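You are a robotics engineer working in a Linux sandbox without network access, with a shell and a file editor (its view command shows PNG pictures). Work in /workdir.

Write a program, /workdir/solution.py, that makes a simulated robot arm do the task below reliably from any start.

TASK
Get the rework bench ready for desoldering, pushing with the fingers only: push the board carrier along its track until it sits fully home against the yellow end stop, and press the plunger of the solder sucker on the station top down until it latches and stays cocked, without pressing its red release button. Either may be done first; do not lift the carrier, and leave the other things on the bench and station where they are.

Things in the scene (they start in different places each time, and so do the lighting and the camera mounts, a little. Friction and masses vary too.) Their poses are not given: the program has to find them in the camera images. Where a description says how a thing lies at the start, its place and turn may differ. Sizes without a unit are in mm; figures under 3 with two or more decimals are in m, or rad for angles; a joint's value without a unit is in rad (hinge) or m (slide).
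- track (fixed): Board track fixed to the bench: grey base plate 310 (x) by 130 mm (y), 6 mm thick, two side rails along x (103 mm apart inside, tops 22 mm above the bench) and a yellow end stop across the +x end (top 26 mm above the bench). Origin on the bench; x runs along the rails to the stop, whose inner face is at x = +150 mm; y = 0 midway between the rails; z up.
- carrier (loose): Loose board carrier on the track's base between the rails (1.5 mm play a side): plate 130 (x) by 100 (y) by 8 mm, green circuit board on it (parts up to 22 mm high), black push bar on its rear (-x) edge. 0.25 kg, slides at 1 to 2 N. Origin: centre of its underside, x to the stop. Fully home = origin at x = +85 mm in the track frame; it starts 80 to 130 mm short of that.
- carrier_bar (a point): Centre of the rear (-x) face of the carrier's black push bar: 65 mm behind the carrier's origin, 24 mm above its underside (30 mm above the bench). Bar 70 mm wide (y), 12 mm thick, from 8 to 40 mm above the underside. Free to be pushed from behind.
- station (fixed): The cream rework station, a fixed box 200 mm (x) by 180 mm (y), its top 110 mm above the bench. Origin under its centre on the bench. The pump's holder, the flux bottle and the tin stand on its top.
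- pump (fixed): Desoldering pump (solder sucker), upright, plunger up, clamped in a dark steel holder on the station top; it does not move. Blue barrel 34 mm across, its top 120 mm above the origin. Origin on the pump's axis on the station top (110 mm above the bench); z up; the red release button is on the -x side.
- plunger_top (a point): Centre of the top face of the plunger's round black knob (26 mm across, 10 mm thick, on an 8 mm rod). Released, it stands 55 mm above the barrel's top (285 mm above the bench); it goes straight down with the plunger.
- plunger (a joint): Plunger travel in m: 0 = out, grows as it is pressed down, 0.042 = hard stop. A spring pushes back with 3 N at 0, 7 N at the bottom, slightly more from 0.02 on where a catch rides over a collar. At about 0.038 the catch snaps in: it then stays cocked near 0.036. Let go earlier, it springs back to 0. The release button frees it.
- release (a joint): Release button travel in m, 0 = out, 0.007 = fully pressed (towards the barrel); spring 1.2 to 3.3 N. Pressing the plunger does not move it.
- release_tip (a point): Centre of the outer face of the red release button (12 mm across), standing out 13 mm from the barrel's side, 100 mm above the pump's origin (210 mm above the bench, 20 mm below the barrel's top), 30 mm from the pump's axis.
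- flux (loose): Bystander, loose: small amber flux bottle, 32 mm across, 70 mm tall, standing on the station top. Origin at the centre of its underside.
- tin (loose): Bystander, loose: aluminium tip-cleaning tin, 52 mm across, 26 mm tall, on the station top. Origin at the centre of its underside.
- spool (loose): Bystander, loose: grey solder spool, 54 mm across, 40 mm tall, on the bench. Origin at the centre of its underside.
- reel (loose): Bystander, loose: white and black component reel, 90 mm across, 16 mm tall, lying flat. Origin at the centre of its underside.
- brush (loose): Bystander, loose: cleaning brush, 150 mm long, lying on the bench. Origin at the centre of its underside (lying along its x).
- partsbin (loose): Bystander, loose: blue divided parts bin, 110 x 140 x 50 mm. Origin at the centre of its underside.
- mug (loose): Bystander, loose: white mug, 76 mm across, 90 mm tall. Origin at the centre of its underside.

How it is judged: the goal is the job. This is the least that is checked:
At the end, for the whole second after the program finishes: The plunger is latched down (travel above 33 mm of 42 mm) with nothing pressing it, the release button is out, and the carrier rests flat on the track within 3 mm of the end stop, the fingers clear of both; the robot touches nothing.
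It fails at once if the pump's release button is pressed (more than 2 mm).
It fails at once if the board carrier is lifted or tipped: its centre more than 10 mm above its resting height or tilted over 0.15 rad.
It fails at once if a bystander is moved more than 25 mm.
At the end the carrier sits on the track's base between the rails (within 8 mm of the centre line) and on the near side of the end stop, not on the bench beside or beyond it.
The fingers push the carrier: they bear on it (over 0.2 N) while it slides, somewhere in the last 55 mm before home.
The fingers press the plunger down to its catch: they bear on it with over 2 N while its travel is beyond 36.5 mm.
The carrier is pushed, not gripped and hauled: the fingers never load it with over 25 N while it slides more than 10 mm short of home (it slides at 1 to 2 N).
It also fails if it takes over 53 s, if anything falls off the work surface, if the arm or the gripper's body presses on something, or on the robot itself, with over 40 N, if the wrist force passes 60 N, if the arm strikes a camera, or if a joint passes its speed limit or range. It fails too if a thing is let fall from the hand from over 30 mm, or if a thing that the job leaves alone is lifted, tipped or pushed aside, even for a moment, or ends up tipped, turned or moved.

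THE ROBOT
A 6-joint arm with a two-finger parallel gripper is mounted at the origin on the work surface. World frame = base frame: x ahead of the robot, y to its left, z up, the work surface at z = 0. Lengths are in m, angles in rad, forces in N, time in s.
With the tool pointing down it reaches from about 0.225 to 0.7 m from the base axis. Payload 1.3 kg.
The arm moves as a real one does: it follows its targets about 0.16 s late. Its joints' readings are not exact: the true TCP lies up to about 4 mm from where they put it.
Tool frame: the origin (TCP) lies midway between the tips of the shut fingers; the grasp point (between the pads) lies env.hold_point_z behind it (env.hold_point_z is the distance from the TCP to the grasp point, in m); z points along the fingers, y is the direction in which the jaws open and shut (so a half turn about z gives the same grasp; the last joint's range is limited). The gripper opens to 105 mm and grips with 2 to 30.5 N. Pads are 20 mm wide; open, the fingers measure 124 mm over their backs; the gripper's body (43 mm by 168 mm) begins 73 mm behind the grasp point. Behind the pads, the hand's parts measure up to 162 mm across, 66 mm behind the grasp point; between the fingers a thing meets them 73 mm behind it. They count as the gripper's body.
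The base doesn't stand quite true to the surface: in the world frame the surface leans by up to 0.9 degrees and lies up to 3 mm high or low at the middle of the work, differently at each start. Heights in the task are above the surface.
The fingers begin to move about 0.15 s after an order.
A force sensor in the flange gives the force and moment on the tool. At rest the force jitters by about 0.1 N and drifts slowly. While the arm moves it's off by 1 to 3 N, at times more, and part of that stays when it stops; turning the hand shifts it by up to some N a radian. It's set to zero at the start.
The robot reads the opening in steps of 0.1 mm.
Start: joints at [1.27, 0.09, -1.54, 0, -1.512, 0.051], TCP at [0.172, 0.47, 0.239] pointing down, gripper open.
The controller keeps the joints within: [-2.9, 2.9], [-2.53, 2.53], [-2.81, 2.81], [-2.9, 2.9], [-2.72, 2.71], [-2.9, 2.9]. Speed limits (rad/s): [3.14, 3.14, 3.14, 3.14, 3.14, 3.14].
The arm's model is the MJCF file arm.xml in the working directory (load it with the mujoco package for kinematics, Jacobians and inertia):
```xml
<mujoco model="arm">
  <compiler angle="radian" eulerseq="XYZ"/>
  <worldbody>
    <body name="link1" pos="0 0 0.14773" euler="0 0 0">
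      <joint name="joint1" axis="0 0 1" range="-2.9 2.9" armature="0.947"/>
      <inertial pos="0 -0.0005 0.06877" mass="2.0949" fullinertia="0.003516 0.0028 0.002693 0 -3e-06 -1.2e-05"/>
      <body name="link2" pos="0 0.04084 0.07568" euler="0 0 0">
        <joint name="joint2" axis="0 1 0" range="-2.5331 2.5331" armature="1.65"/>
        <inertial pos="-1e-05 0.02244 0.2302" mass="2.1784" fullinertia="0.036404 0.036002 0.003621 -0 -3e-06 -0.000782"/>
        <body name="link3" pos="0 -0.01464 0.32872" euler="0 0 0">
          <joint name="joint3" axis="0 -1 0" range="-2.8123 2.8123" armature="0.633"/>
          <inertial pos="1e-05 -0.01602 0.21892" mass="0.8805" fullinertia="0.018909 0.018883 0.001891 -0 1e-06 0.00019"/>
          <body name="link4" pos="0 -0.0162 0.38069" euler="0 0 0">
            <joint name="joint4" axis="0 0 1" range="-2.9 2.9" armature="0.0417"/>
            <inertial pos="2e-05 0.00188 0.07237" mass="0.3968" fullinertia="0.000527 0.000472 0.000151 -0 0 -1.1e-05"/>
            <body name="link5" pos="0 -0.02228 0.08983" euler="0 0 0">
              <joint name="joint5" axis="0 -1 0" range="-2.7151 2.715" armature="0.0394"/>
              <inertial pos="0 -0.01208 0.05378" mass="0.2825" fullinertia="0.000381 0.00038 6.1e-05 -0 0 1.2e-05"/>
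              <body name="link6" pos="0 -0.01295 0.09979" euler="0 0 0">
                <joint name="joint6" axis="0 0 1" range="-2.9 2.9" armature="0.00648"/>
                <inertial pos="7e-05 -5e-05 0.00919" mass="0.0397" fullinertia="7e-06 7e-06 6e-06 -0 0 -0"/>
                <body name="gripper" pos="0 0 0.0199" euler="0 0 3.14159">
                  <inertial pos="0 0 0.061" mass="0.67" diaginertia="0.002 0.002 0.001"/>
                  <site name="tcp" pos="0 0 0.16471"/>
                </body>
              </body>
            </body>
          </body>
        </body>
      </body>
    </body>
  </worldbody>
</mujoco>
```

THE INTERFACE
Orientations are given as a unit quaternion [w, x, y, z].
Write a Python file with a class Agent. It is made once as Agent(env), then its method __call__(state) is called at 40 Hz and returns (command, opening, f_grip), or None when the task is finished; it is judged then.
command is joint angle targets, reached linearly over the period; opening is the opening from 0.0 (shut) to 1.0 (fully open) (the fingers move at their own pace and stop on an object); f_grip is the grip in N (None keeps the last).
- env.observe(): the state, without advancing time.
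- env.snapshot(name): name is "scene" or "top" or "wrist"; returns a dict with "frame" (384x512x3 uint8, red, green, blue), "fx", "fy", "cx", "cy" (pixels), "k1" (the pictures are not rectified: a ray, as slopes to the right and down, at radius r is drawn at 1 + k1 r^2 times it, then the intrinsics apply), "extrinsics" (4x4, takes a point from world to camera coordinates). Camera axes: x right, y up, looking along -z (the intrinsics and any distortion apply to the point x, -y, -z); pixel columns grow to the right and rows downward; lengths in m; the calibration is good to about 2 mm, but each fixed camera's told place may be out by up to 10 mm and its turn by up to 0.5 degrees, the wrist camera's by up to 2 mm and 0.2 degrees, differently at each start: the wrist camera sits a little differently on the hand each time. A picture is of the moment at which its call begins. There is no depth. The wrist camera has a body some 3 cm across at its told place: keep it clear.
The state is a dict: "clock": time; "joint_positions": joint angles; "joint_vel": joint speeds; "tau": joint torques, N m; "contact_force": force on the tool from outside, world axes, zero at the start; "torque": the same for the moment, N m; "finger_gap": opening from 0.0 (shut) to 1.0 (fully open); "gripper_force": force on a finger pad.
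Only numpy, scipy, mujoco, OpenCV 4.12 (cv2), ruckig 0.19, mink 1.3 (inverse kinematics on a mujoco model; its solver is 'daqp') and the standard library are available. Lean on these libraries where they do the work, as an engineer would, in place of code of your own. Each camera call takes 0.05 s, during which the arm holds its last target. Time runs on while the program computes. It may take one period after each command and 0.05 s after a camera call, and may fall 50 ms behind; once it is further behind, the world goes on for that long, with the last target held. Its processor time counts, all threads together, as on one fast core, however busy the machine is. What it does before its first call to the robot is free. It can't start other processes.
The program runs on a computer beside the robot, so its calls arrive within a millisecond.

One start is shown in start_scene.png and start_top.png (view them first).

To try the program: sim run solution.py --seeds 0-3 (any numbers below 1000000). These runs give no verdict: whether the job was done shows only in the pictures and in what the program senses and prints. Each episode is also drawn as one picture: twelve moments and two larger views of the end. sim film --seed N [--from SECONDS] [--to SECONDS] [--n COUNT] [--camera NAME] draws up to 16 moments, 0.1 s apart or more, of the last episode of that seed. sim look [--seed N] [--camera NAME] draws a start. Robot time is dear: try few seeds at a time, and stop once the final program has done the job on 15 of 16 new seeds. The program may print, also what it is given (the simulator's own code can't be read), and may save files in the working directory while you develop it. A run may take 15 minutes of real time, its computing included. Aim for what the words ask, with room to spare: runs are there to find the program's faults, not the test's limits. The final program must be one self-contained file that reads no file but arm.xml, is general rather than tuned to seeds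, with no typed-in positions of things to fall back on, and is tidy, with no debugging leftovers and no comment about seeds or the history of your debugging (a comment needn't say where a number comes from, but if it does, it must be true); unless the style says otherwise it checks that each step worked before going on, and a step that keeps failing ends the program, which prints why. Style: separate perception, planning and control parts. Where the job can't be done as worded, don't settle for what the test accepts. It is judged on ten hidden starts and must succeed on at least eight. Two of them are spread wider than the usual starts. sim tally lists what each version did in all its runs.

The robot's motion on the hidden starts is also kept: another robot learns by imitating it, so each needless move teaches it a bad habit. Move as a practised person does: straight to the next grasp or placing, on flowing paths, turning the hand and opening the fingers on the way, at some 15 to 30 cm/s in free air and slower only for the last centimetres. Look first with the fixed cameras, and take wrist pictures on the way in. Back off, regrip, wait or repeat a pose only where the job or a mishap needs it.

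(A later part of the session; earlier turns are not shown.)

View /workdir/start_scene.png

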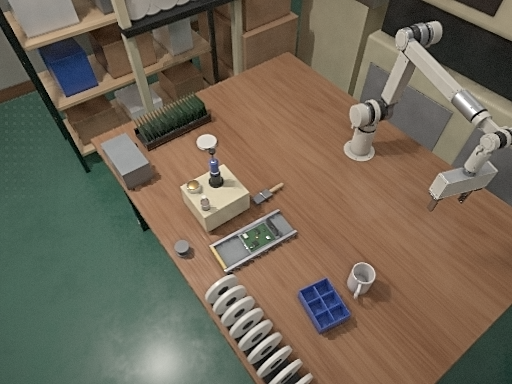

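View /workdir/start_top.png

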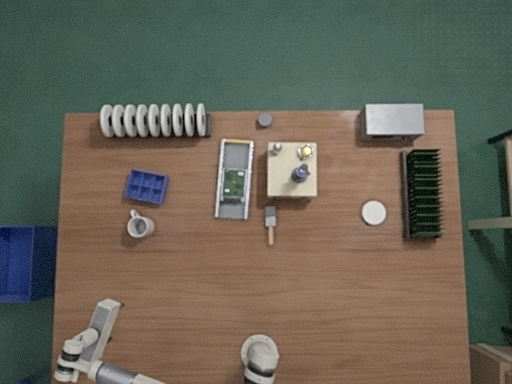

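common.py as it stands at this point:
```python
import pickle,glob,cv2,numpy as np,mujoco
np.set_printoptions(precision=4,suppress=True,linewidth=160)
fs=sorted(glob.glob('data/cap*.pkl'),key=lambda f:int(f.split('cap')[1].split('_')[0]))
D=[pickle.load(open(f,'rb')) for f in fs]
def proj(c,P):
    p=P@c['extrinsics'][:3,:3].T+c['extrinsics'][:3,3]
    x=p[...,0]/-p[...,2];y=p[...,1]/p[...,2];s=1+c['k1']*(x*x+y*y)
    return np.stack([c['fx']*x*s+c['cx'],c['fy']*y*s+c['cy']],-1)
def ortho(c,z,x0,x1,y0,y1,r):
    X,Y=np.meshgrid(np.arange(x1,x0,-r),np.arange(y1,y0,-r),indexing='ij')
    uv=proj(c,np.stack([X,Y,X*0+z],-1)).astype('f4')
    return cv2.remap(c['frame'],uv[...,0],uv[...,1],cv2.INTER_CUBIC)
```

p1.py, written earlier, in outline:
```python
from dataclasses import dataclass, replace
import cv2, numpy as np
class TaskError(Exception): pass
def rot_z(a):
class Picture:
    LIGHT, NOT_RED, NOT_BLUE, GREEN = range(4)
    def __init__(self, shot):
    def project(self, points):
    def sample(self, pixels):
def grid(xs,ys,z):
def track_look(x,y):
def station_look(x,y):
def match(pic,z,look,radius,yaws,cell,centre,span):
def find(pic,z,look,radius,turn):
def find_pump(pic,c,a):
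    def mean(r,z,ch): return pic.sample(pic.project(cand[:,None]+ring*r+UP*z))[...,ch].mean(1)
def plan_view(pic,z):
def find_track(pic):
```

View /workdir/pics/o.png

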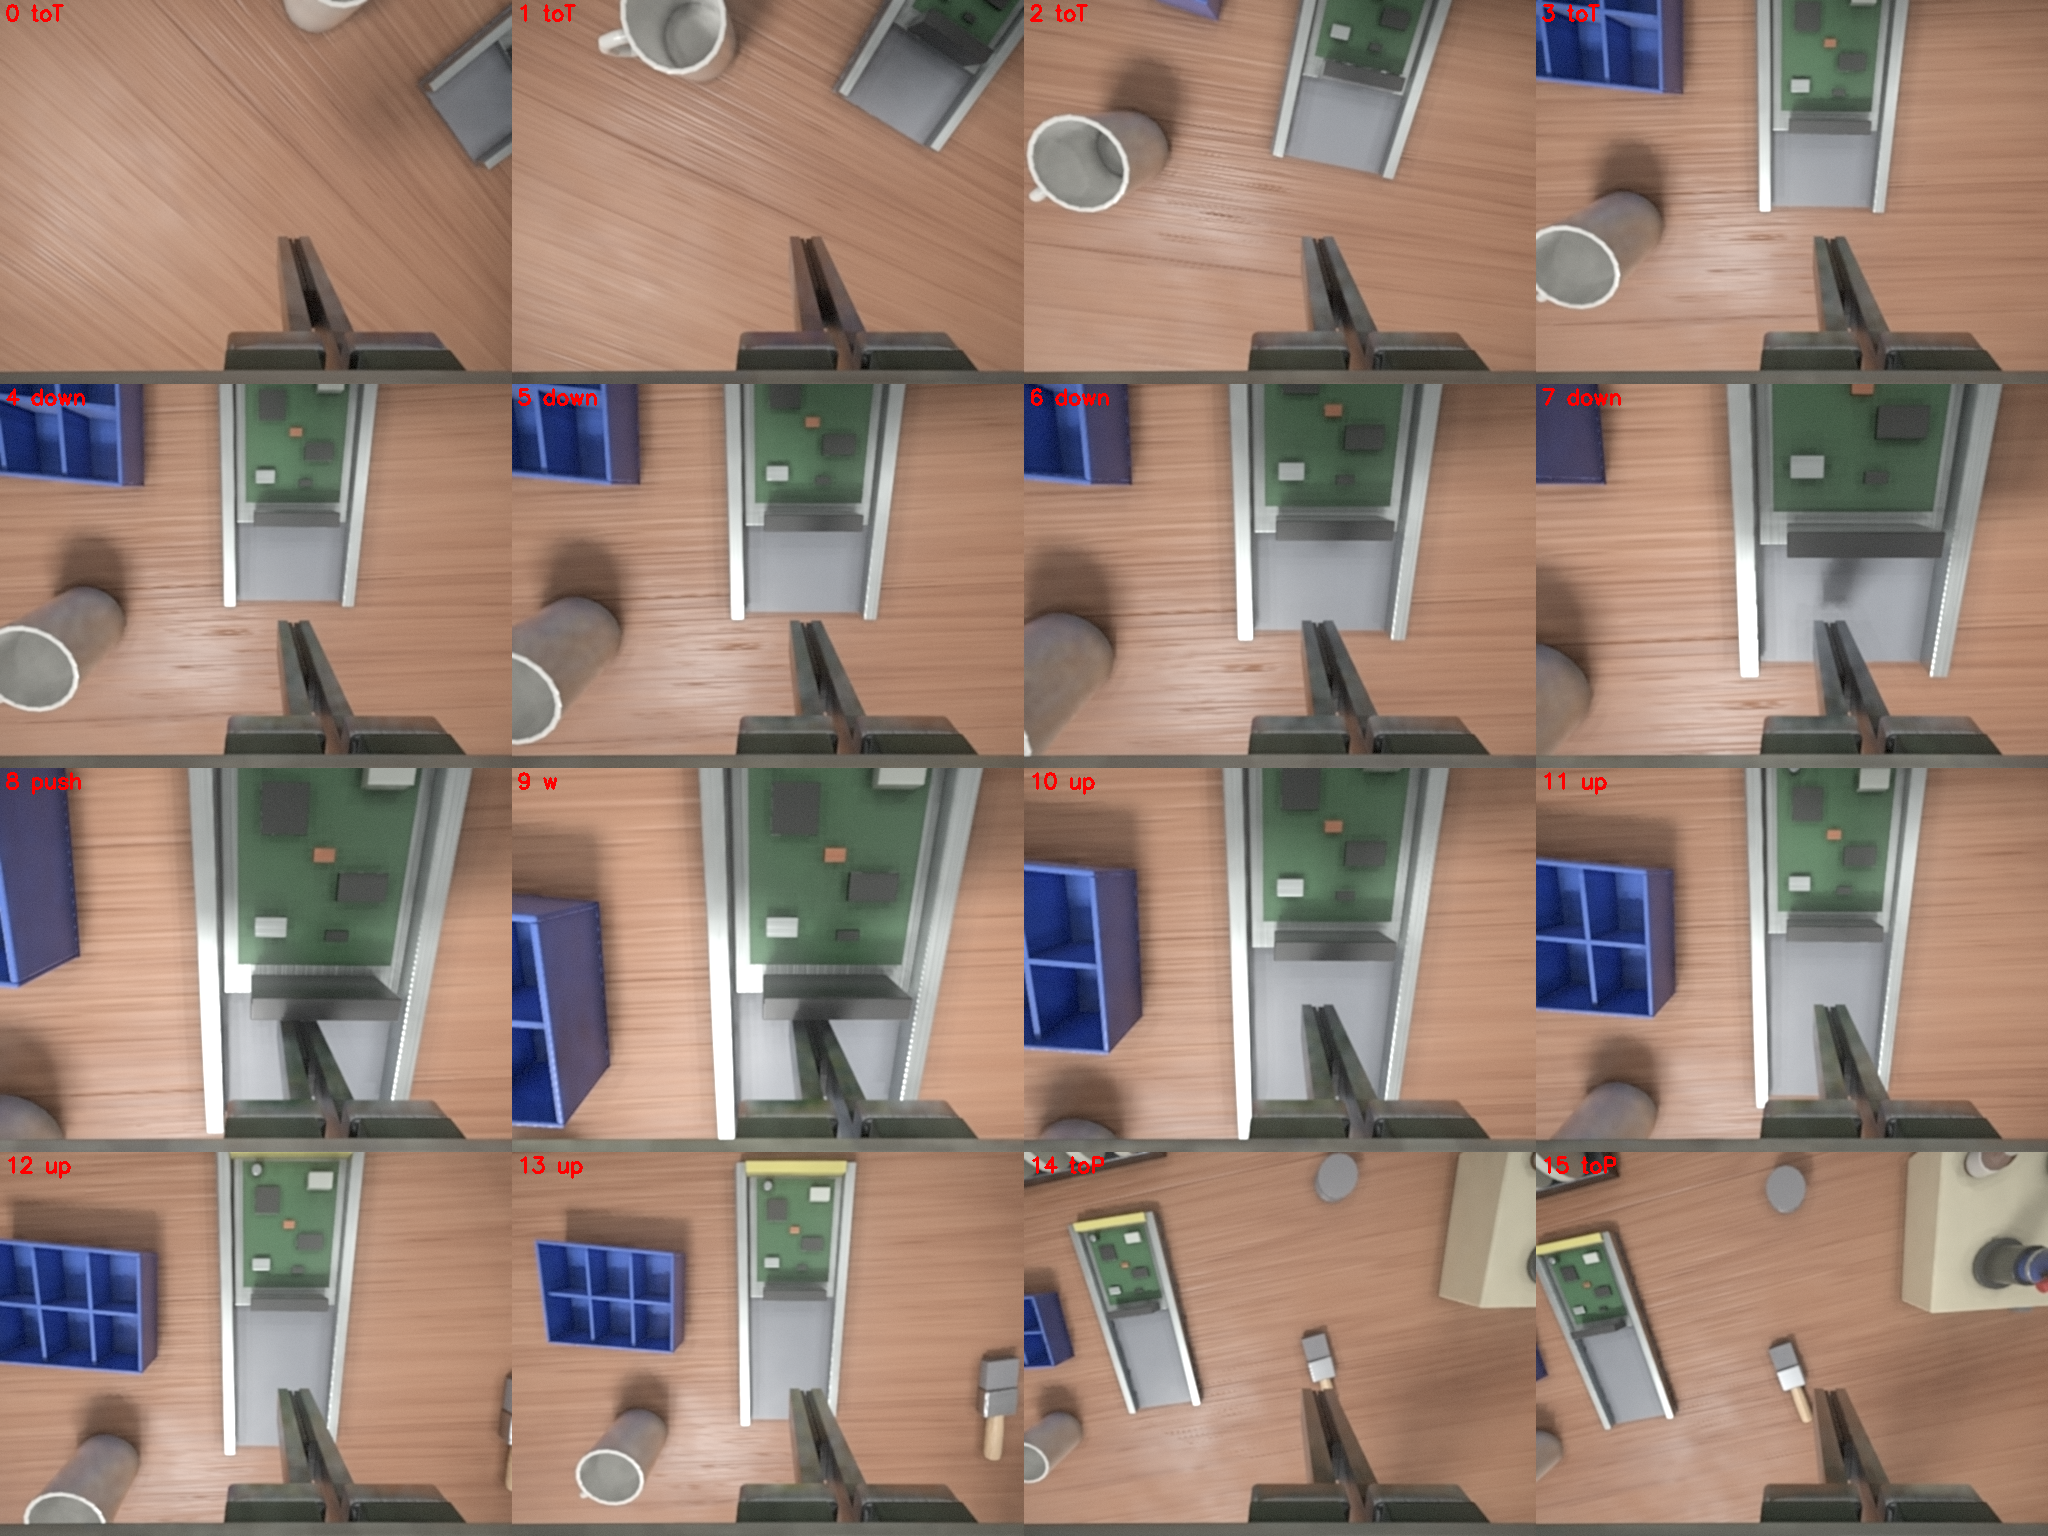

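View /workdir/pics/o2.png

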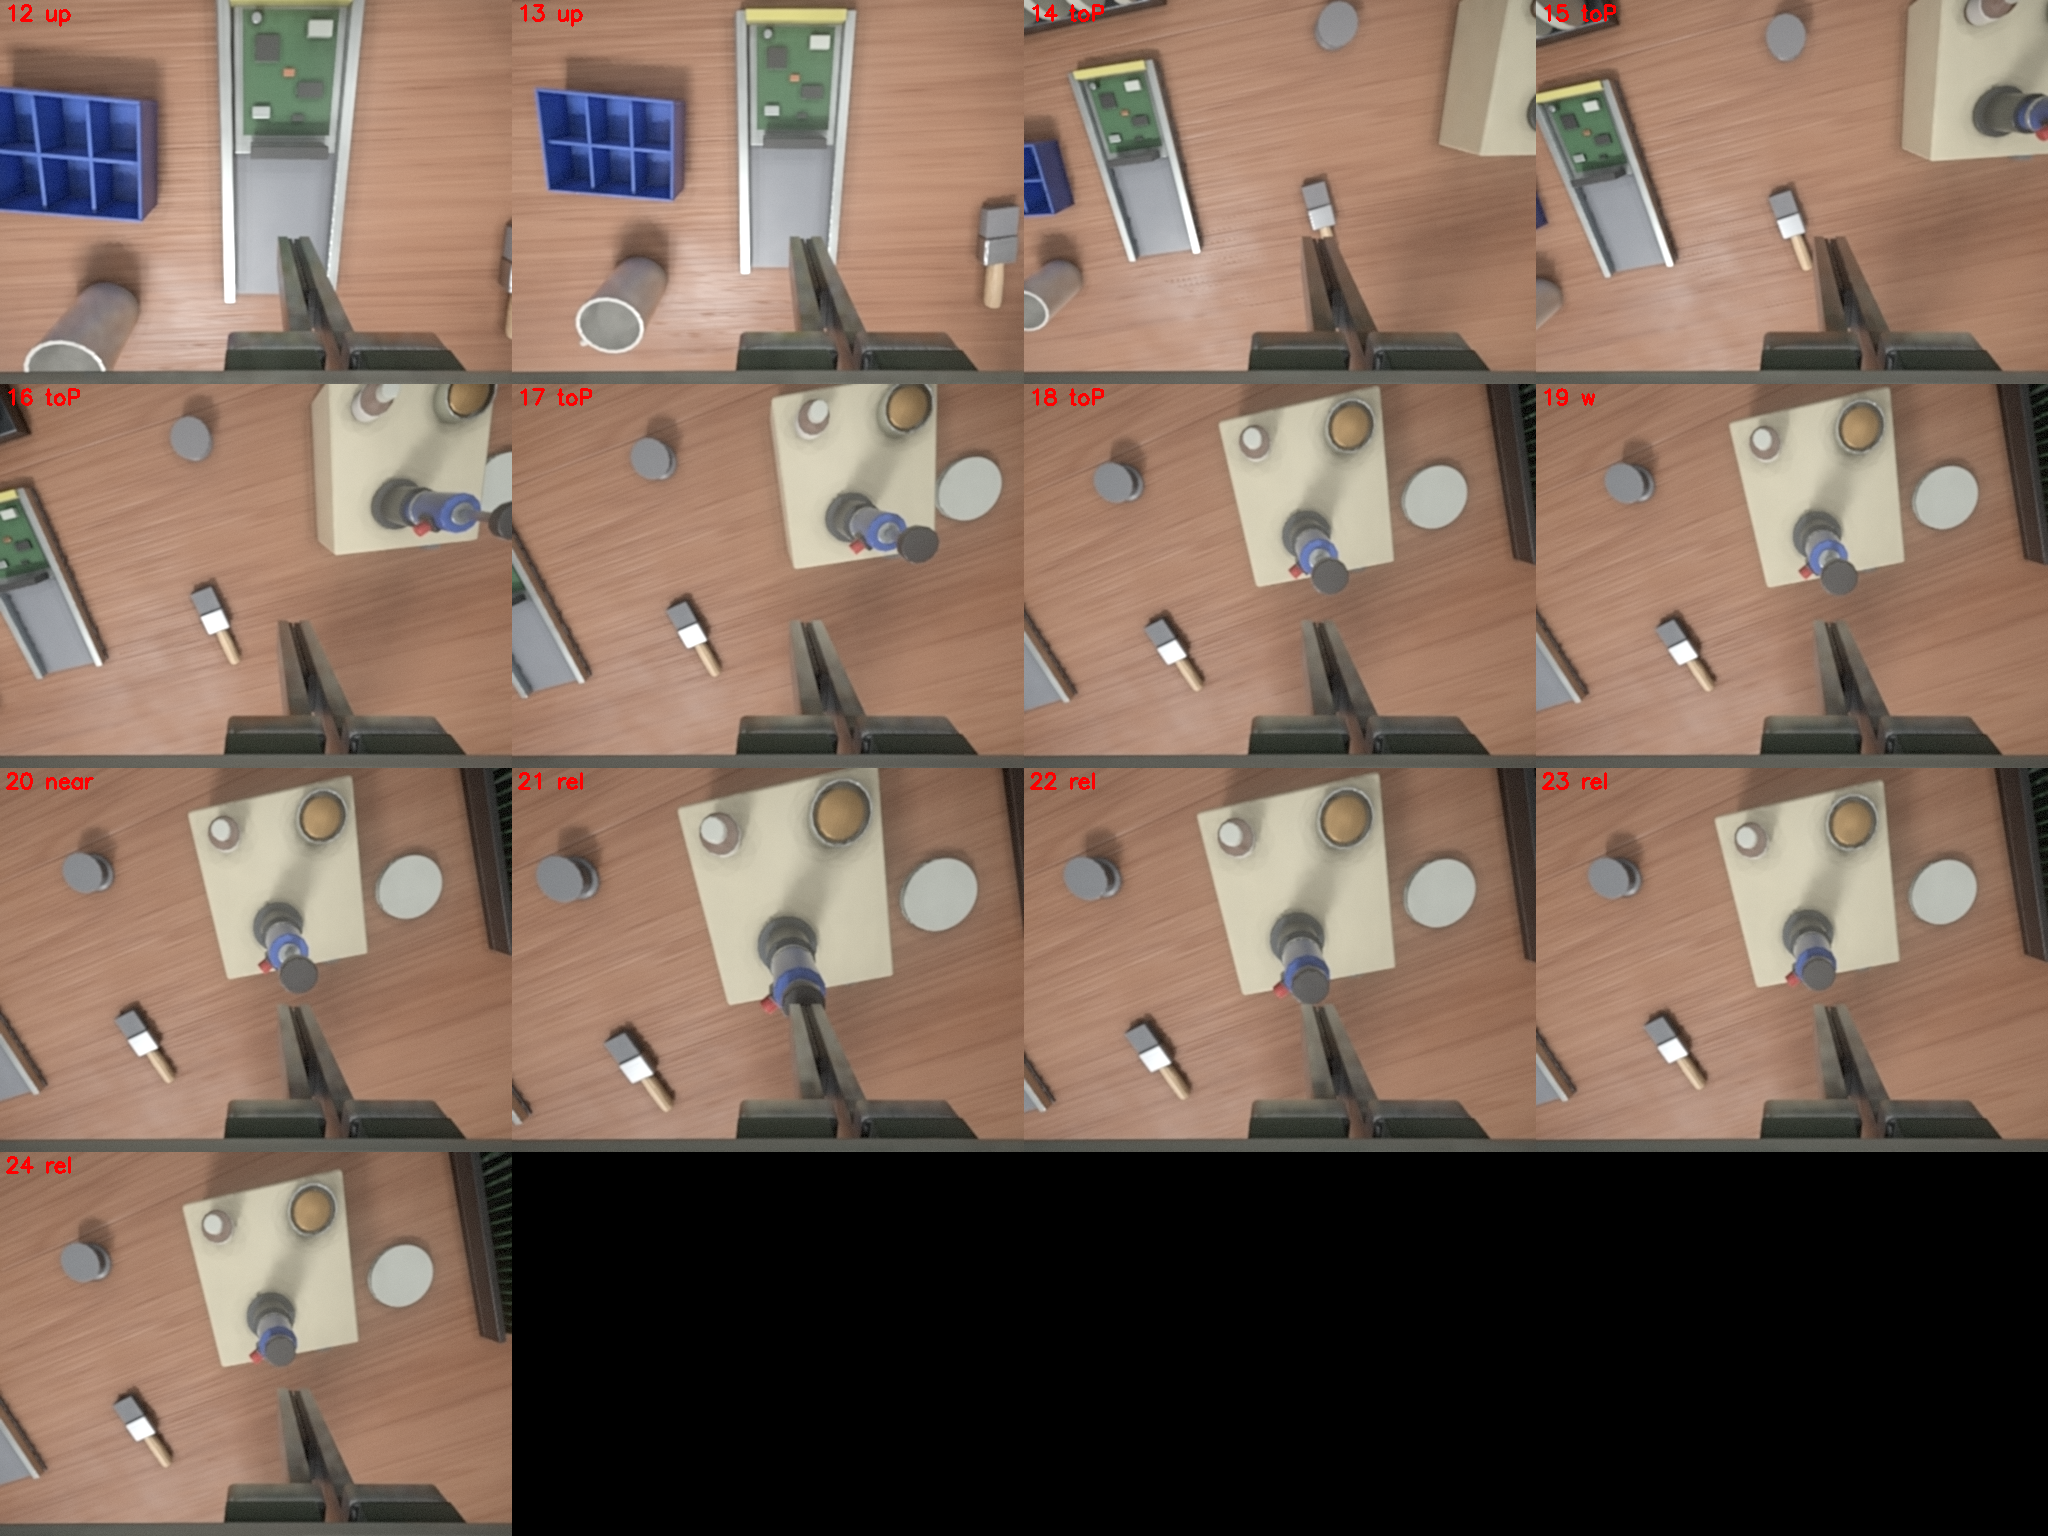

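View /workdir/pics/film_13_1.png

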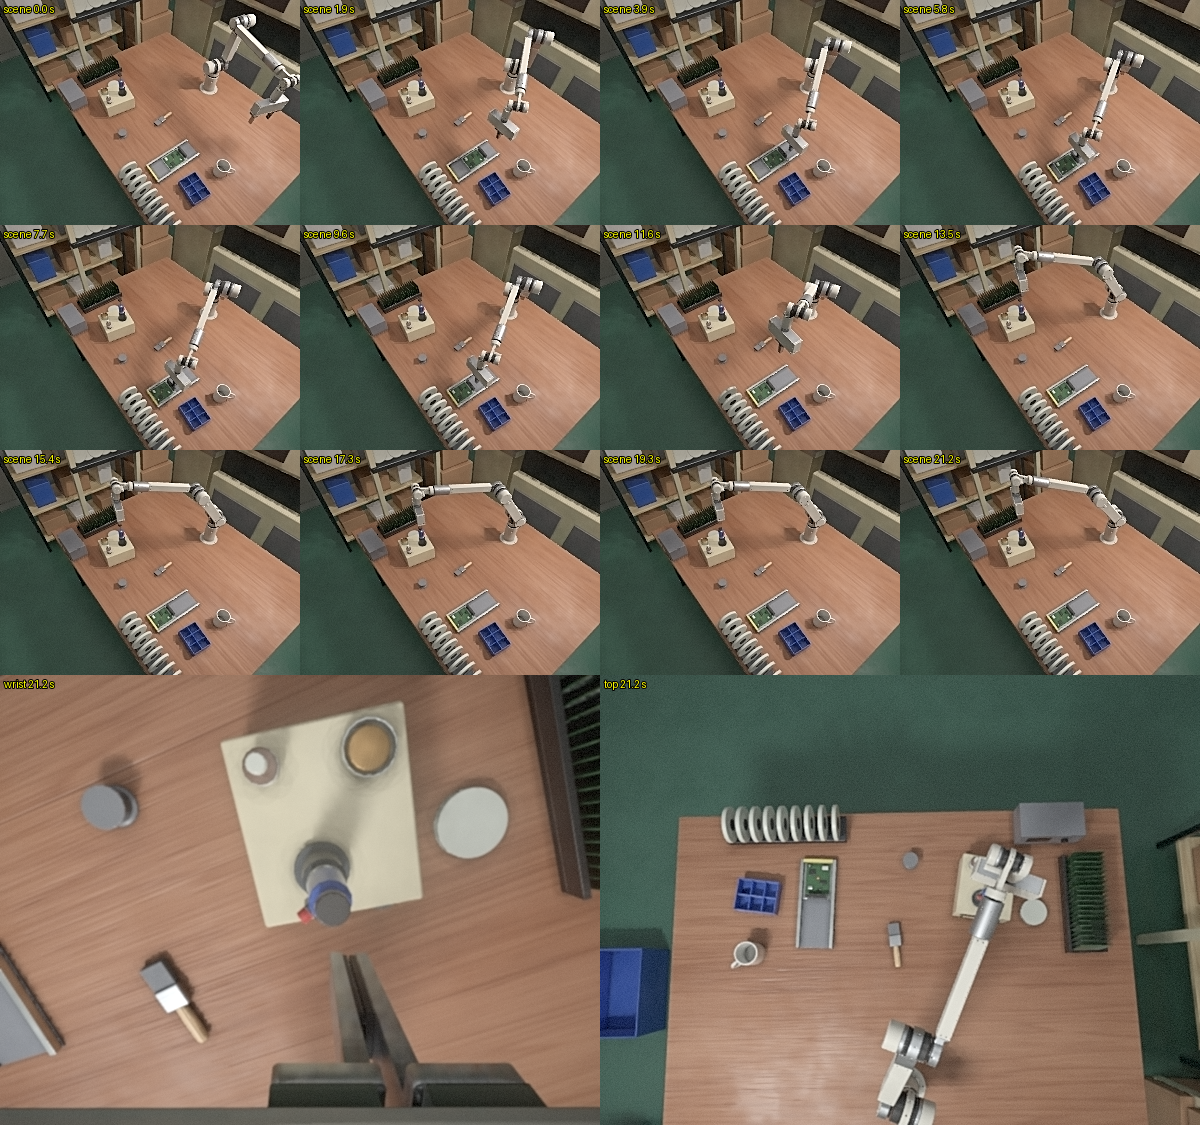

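```bash
cd /workdir; cat > t3.py <<'E'
from common import *
log,shots,info=pickle.load(open('data/ex_309.pkl','rb'))
z=lambda i,s,k:cv2.resize(shots[i][1]['frame'][s][...,::-1],None,fx=k,fy=k,interpolation=cv2.INTER_CUBIC)
a=np.hstack([z(7,np.s_[0:300,170:470],3),z(13,np.s_[0:300,140:440],3)])
b=np.hstack([z(17,np.s_[90:210,310:430],5),z(19,np.s_[110:230,240:360],5),z(23,np.s_[120:240,220:340],5)])
cv2.imwrite('pics/o.png',np.vstack([a,b]))
E
python t3.py
```

View /workdir/pics/o.png

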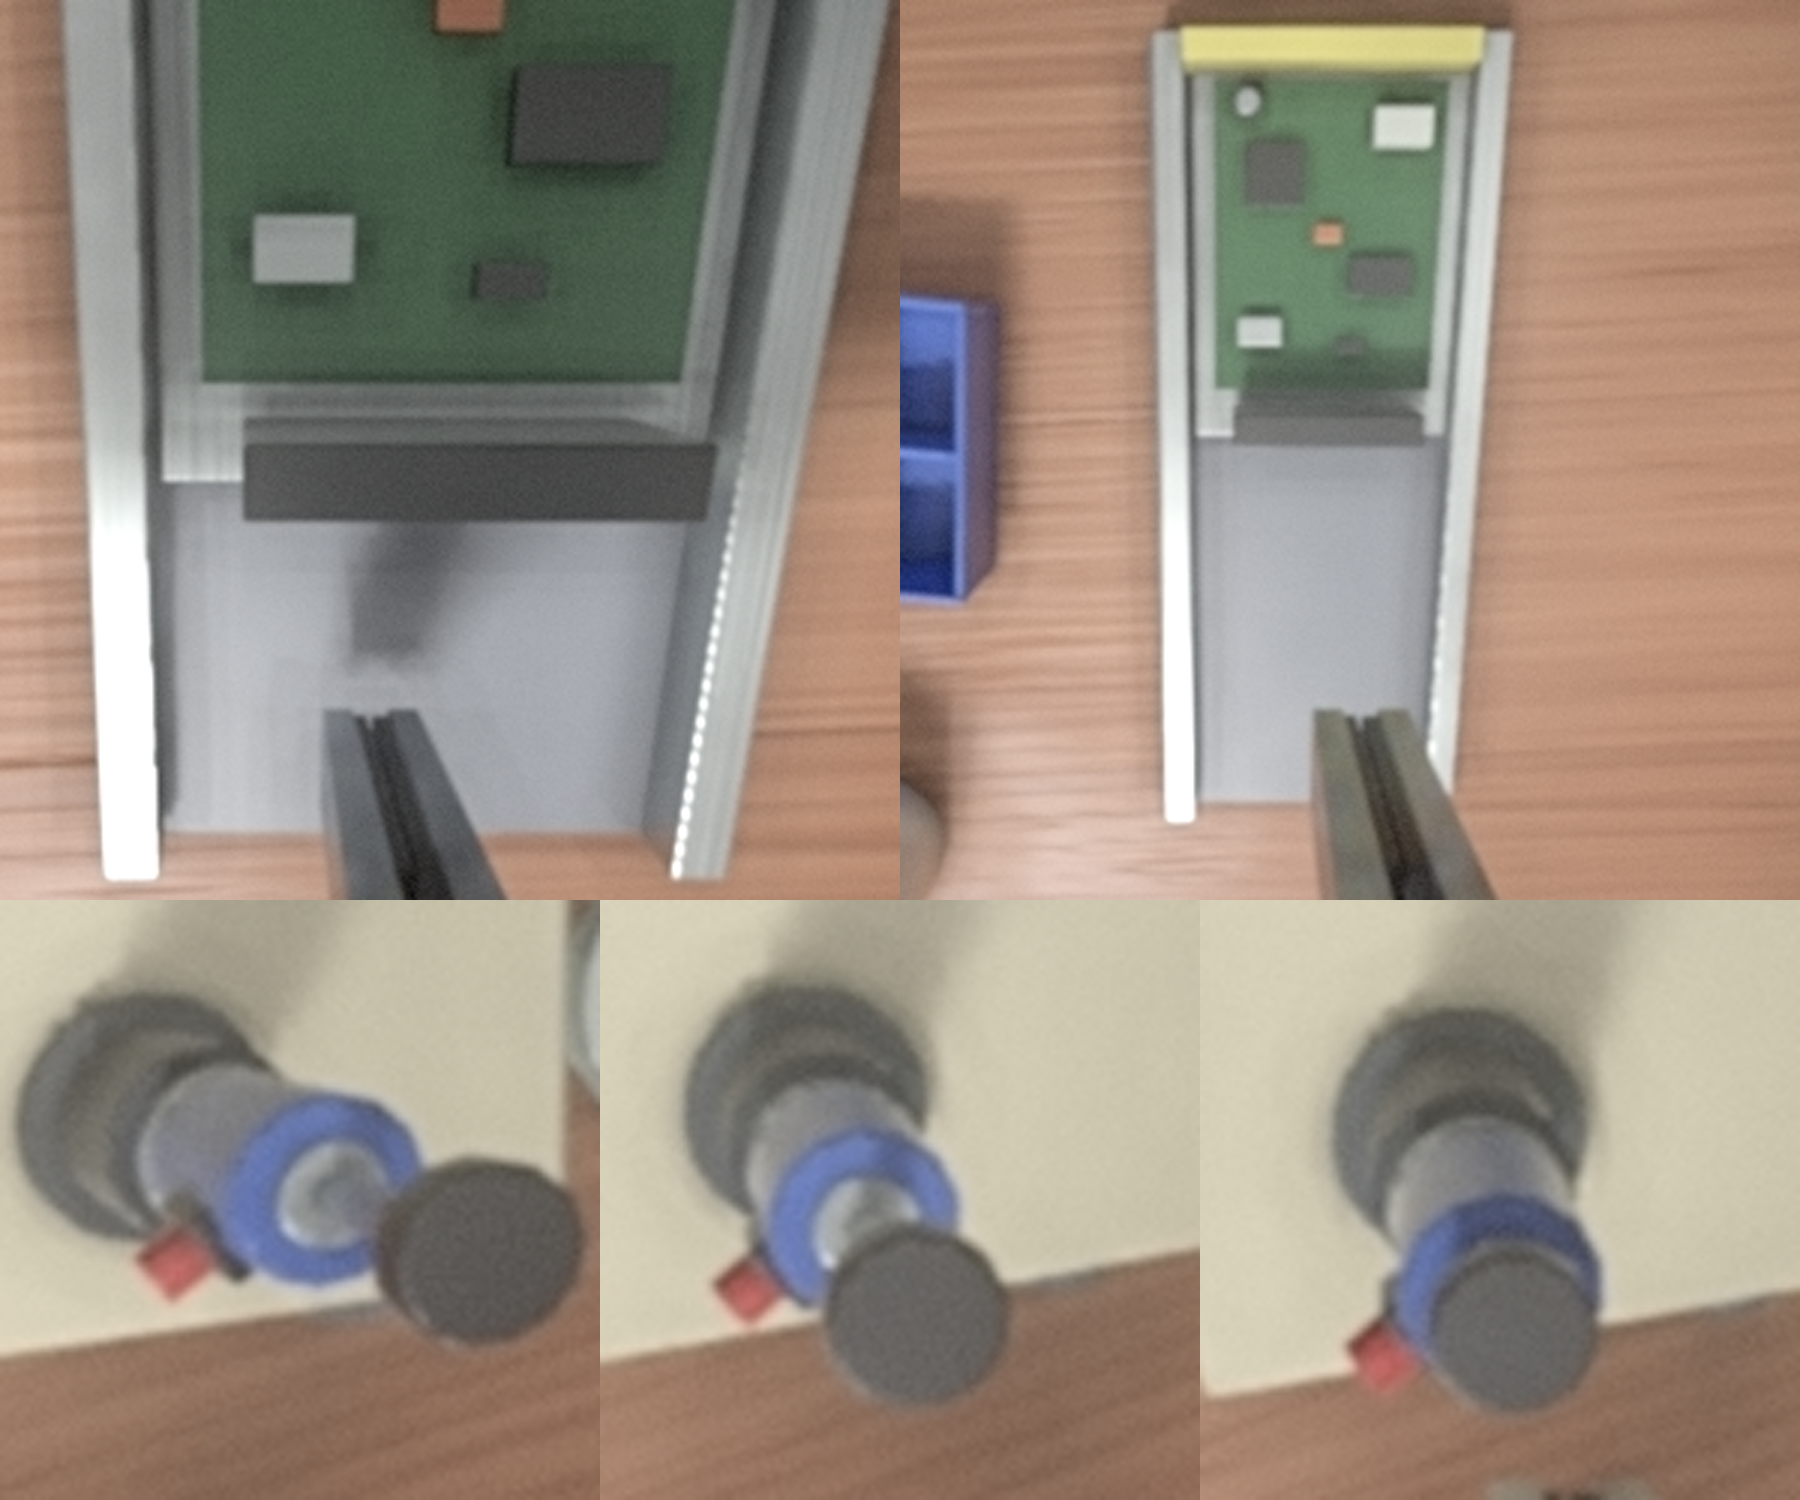

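```bash
cd /workdir; cat > t4.py <<'E'
from common import *
from p1 import rot_z
log,shots,info=pickle.load(open('data/ex_309.pkl','rb'))
def bp(c,u,v,z):
    x=(u-c['cx'])/c['fx'];y=(v-c['cy'])/c['fy'];s=1+c['k1']*(x*x+y*y);x/=s;y/=s
    T=np.linalg.inv(c['extrinsics']);d=T[:3,:3]@[x,-y,-1];return T[:3,3]+d*(z-T[2,3])/d[2]
R=rot_z(info[0][2]);o=info[0][1]*[1,1,0]
for dz in(0,.004):
  print(dz)
  for n,X,Y,z in[('barRL',245,520,.046),('barRR',708,520,.046),('barFL',245,445,.046),('boardL',203,382,.016),('boardR',681,382,.016),('plateL',163,481,.014),('railLo',104,879,.022),('railLi',158,879,.022),('railRi',672,879,.022),('railRo',727,879,.022),('baseL',165,832,.006),('baseR',643,832,.006)]:
    print(n,(bp(shots[7][1],170+(X+.5)/3-.5,(Y+.5)/3-.5,z+dz)-o)@R*1e3)
  for n,X,Y,z in[('stopFL',1182,26,.026),('stopFR',1484,26,.026),('stopRL',1183,67,.026),('boardFL',1214,78,.016),('boardFR',1450,78,.016),('boardRL',1216,389,.016),('barRL',1234,444,.046),('railFL',1152,31,.022),('railFR',1511,31,.022),('railRL',1166,822,.022)]:
    print(n,(bp(shots[13][1],140+(X-900+.5)/3-.5,(Y+.5)/3-.5,z+dz)-o)@R*1e3)
print((np.array([.6272,.3083,0])-o)@R)
for n,X,Y,z in [('l',685,1105,.115),('r',930,1095,.115),('t',800,985,.11),('bl',768,1215,.232),('br',958,1215,.232),('kl',826,1318,.287),('kr',1008,1318,.287),('kb',917,1404,.287)]:
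    print(n,bp(shots[19][1],240+(X-600+.5)/5-.5,110+(Y-900+.5)/5-.5,z)*1e3)
E
python t4.py
```

```text
0
barRL [-60.164   23.6093  46.    ]
barRR [-60.098  -47.9099  46.    ]
barFL [-48.5192  23.6259  46.    ]
boardL [-42.0443  31.1956  16.    ]
boardR [-42.0054 -54.9871  16.    ]
plateL [-60.615   39.0764  14.    ]
railLo [-142.943    52.7521   22.    ]
railLi [-142.9419   41.5419   22.    ]
railRi [-142.6925  -65.0466   22.    ]
railRo [-142.6404  -76.3901   22.    ]
baseL [-142.3138   41.4249    6.    ]
baseR [-142.0917  -65.77      6.    ]
stopFL [171.6279  41.7958  26.    ]
stopFR [171.6239 -61.4282  26.    ]
stopRL [159.1966  41.6568  26.    ]
boardFL [157.8697  31.1616  16.    ]
boardFR [157.8795 -53.1319  16.    ]
boardRL [48.5798 30.9885 16.    ]
barRL [31.6541 23.8101 46.    ]
railFL [171.0933  52.4293  22.    ]
railFR [171.0922 -71.8592  22.    ]
railRL [-143.2038   54.3381   22.    ]
0.004
barRL [-59.1622  23.6139  50.    ]
barRR [-59.0982 -45.7851  50.    ]
barFL [-47.8626  23.63    50.    ]
boardL [-41.6642  31.0154  20.    ]
boardR [-41.6262 -53.0771  20.    ]
plateL [-59.7944  38.7095  18.    ]
railLo [-140.0091   52.0225   26.    ]
railLi [-140.008    41.0945   26.    ]
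railRi [-139.7649  -62.8114   26.    ]
railRo [-139.7141  -73.8693   26.    ]
baseL [-139.6626   41.0211   10.    ]
baseR [-139.4456  -63.7226   10.    ]
stopFL [170.6281  41.5828  30.    ]
stopFR [170.6242 -60.4594  30.    ]
stopRL [158.3392  41.4455  30.    ]
boardFL [157.0509  31.073   20.    ]
boardFR [157.0606 -52.2824  20.    ]
boardRL [48.9774 30.9017 20.    ]
barRL [32.2934 23.8027 50.    ]
railFL [170.1109  52.0984  26.    ]
railFR [170.1099 -70.7833  26.    ]
railRL [-140.6287   53.9857   26.    ]
[ 0.0223 -0.0003  0.    ]
l [ 624.5486 -231.2469  115.    ]
r [ 604.5673 -288.0834  115.    ]
t [ 640.7253 -267.7813  110.    ]
bl [ 621.1215 -243.0215  232.    ]
br [ 609.076 -273.267  232.   ]
kl [ 618.8648 -246.5053  287.    ]
kr [ 609.6852 -269.5664  287.    ]
kb [ 602.3684 -253.9967  287.    ]
```

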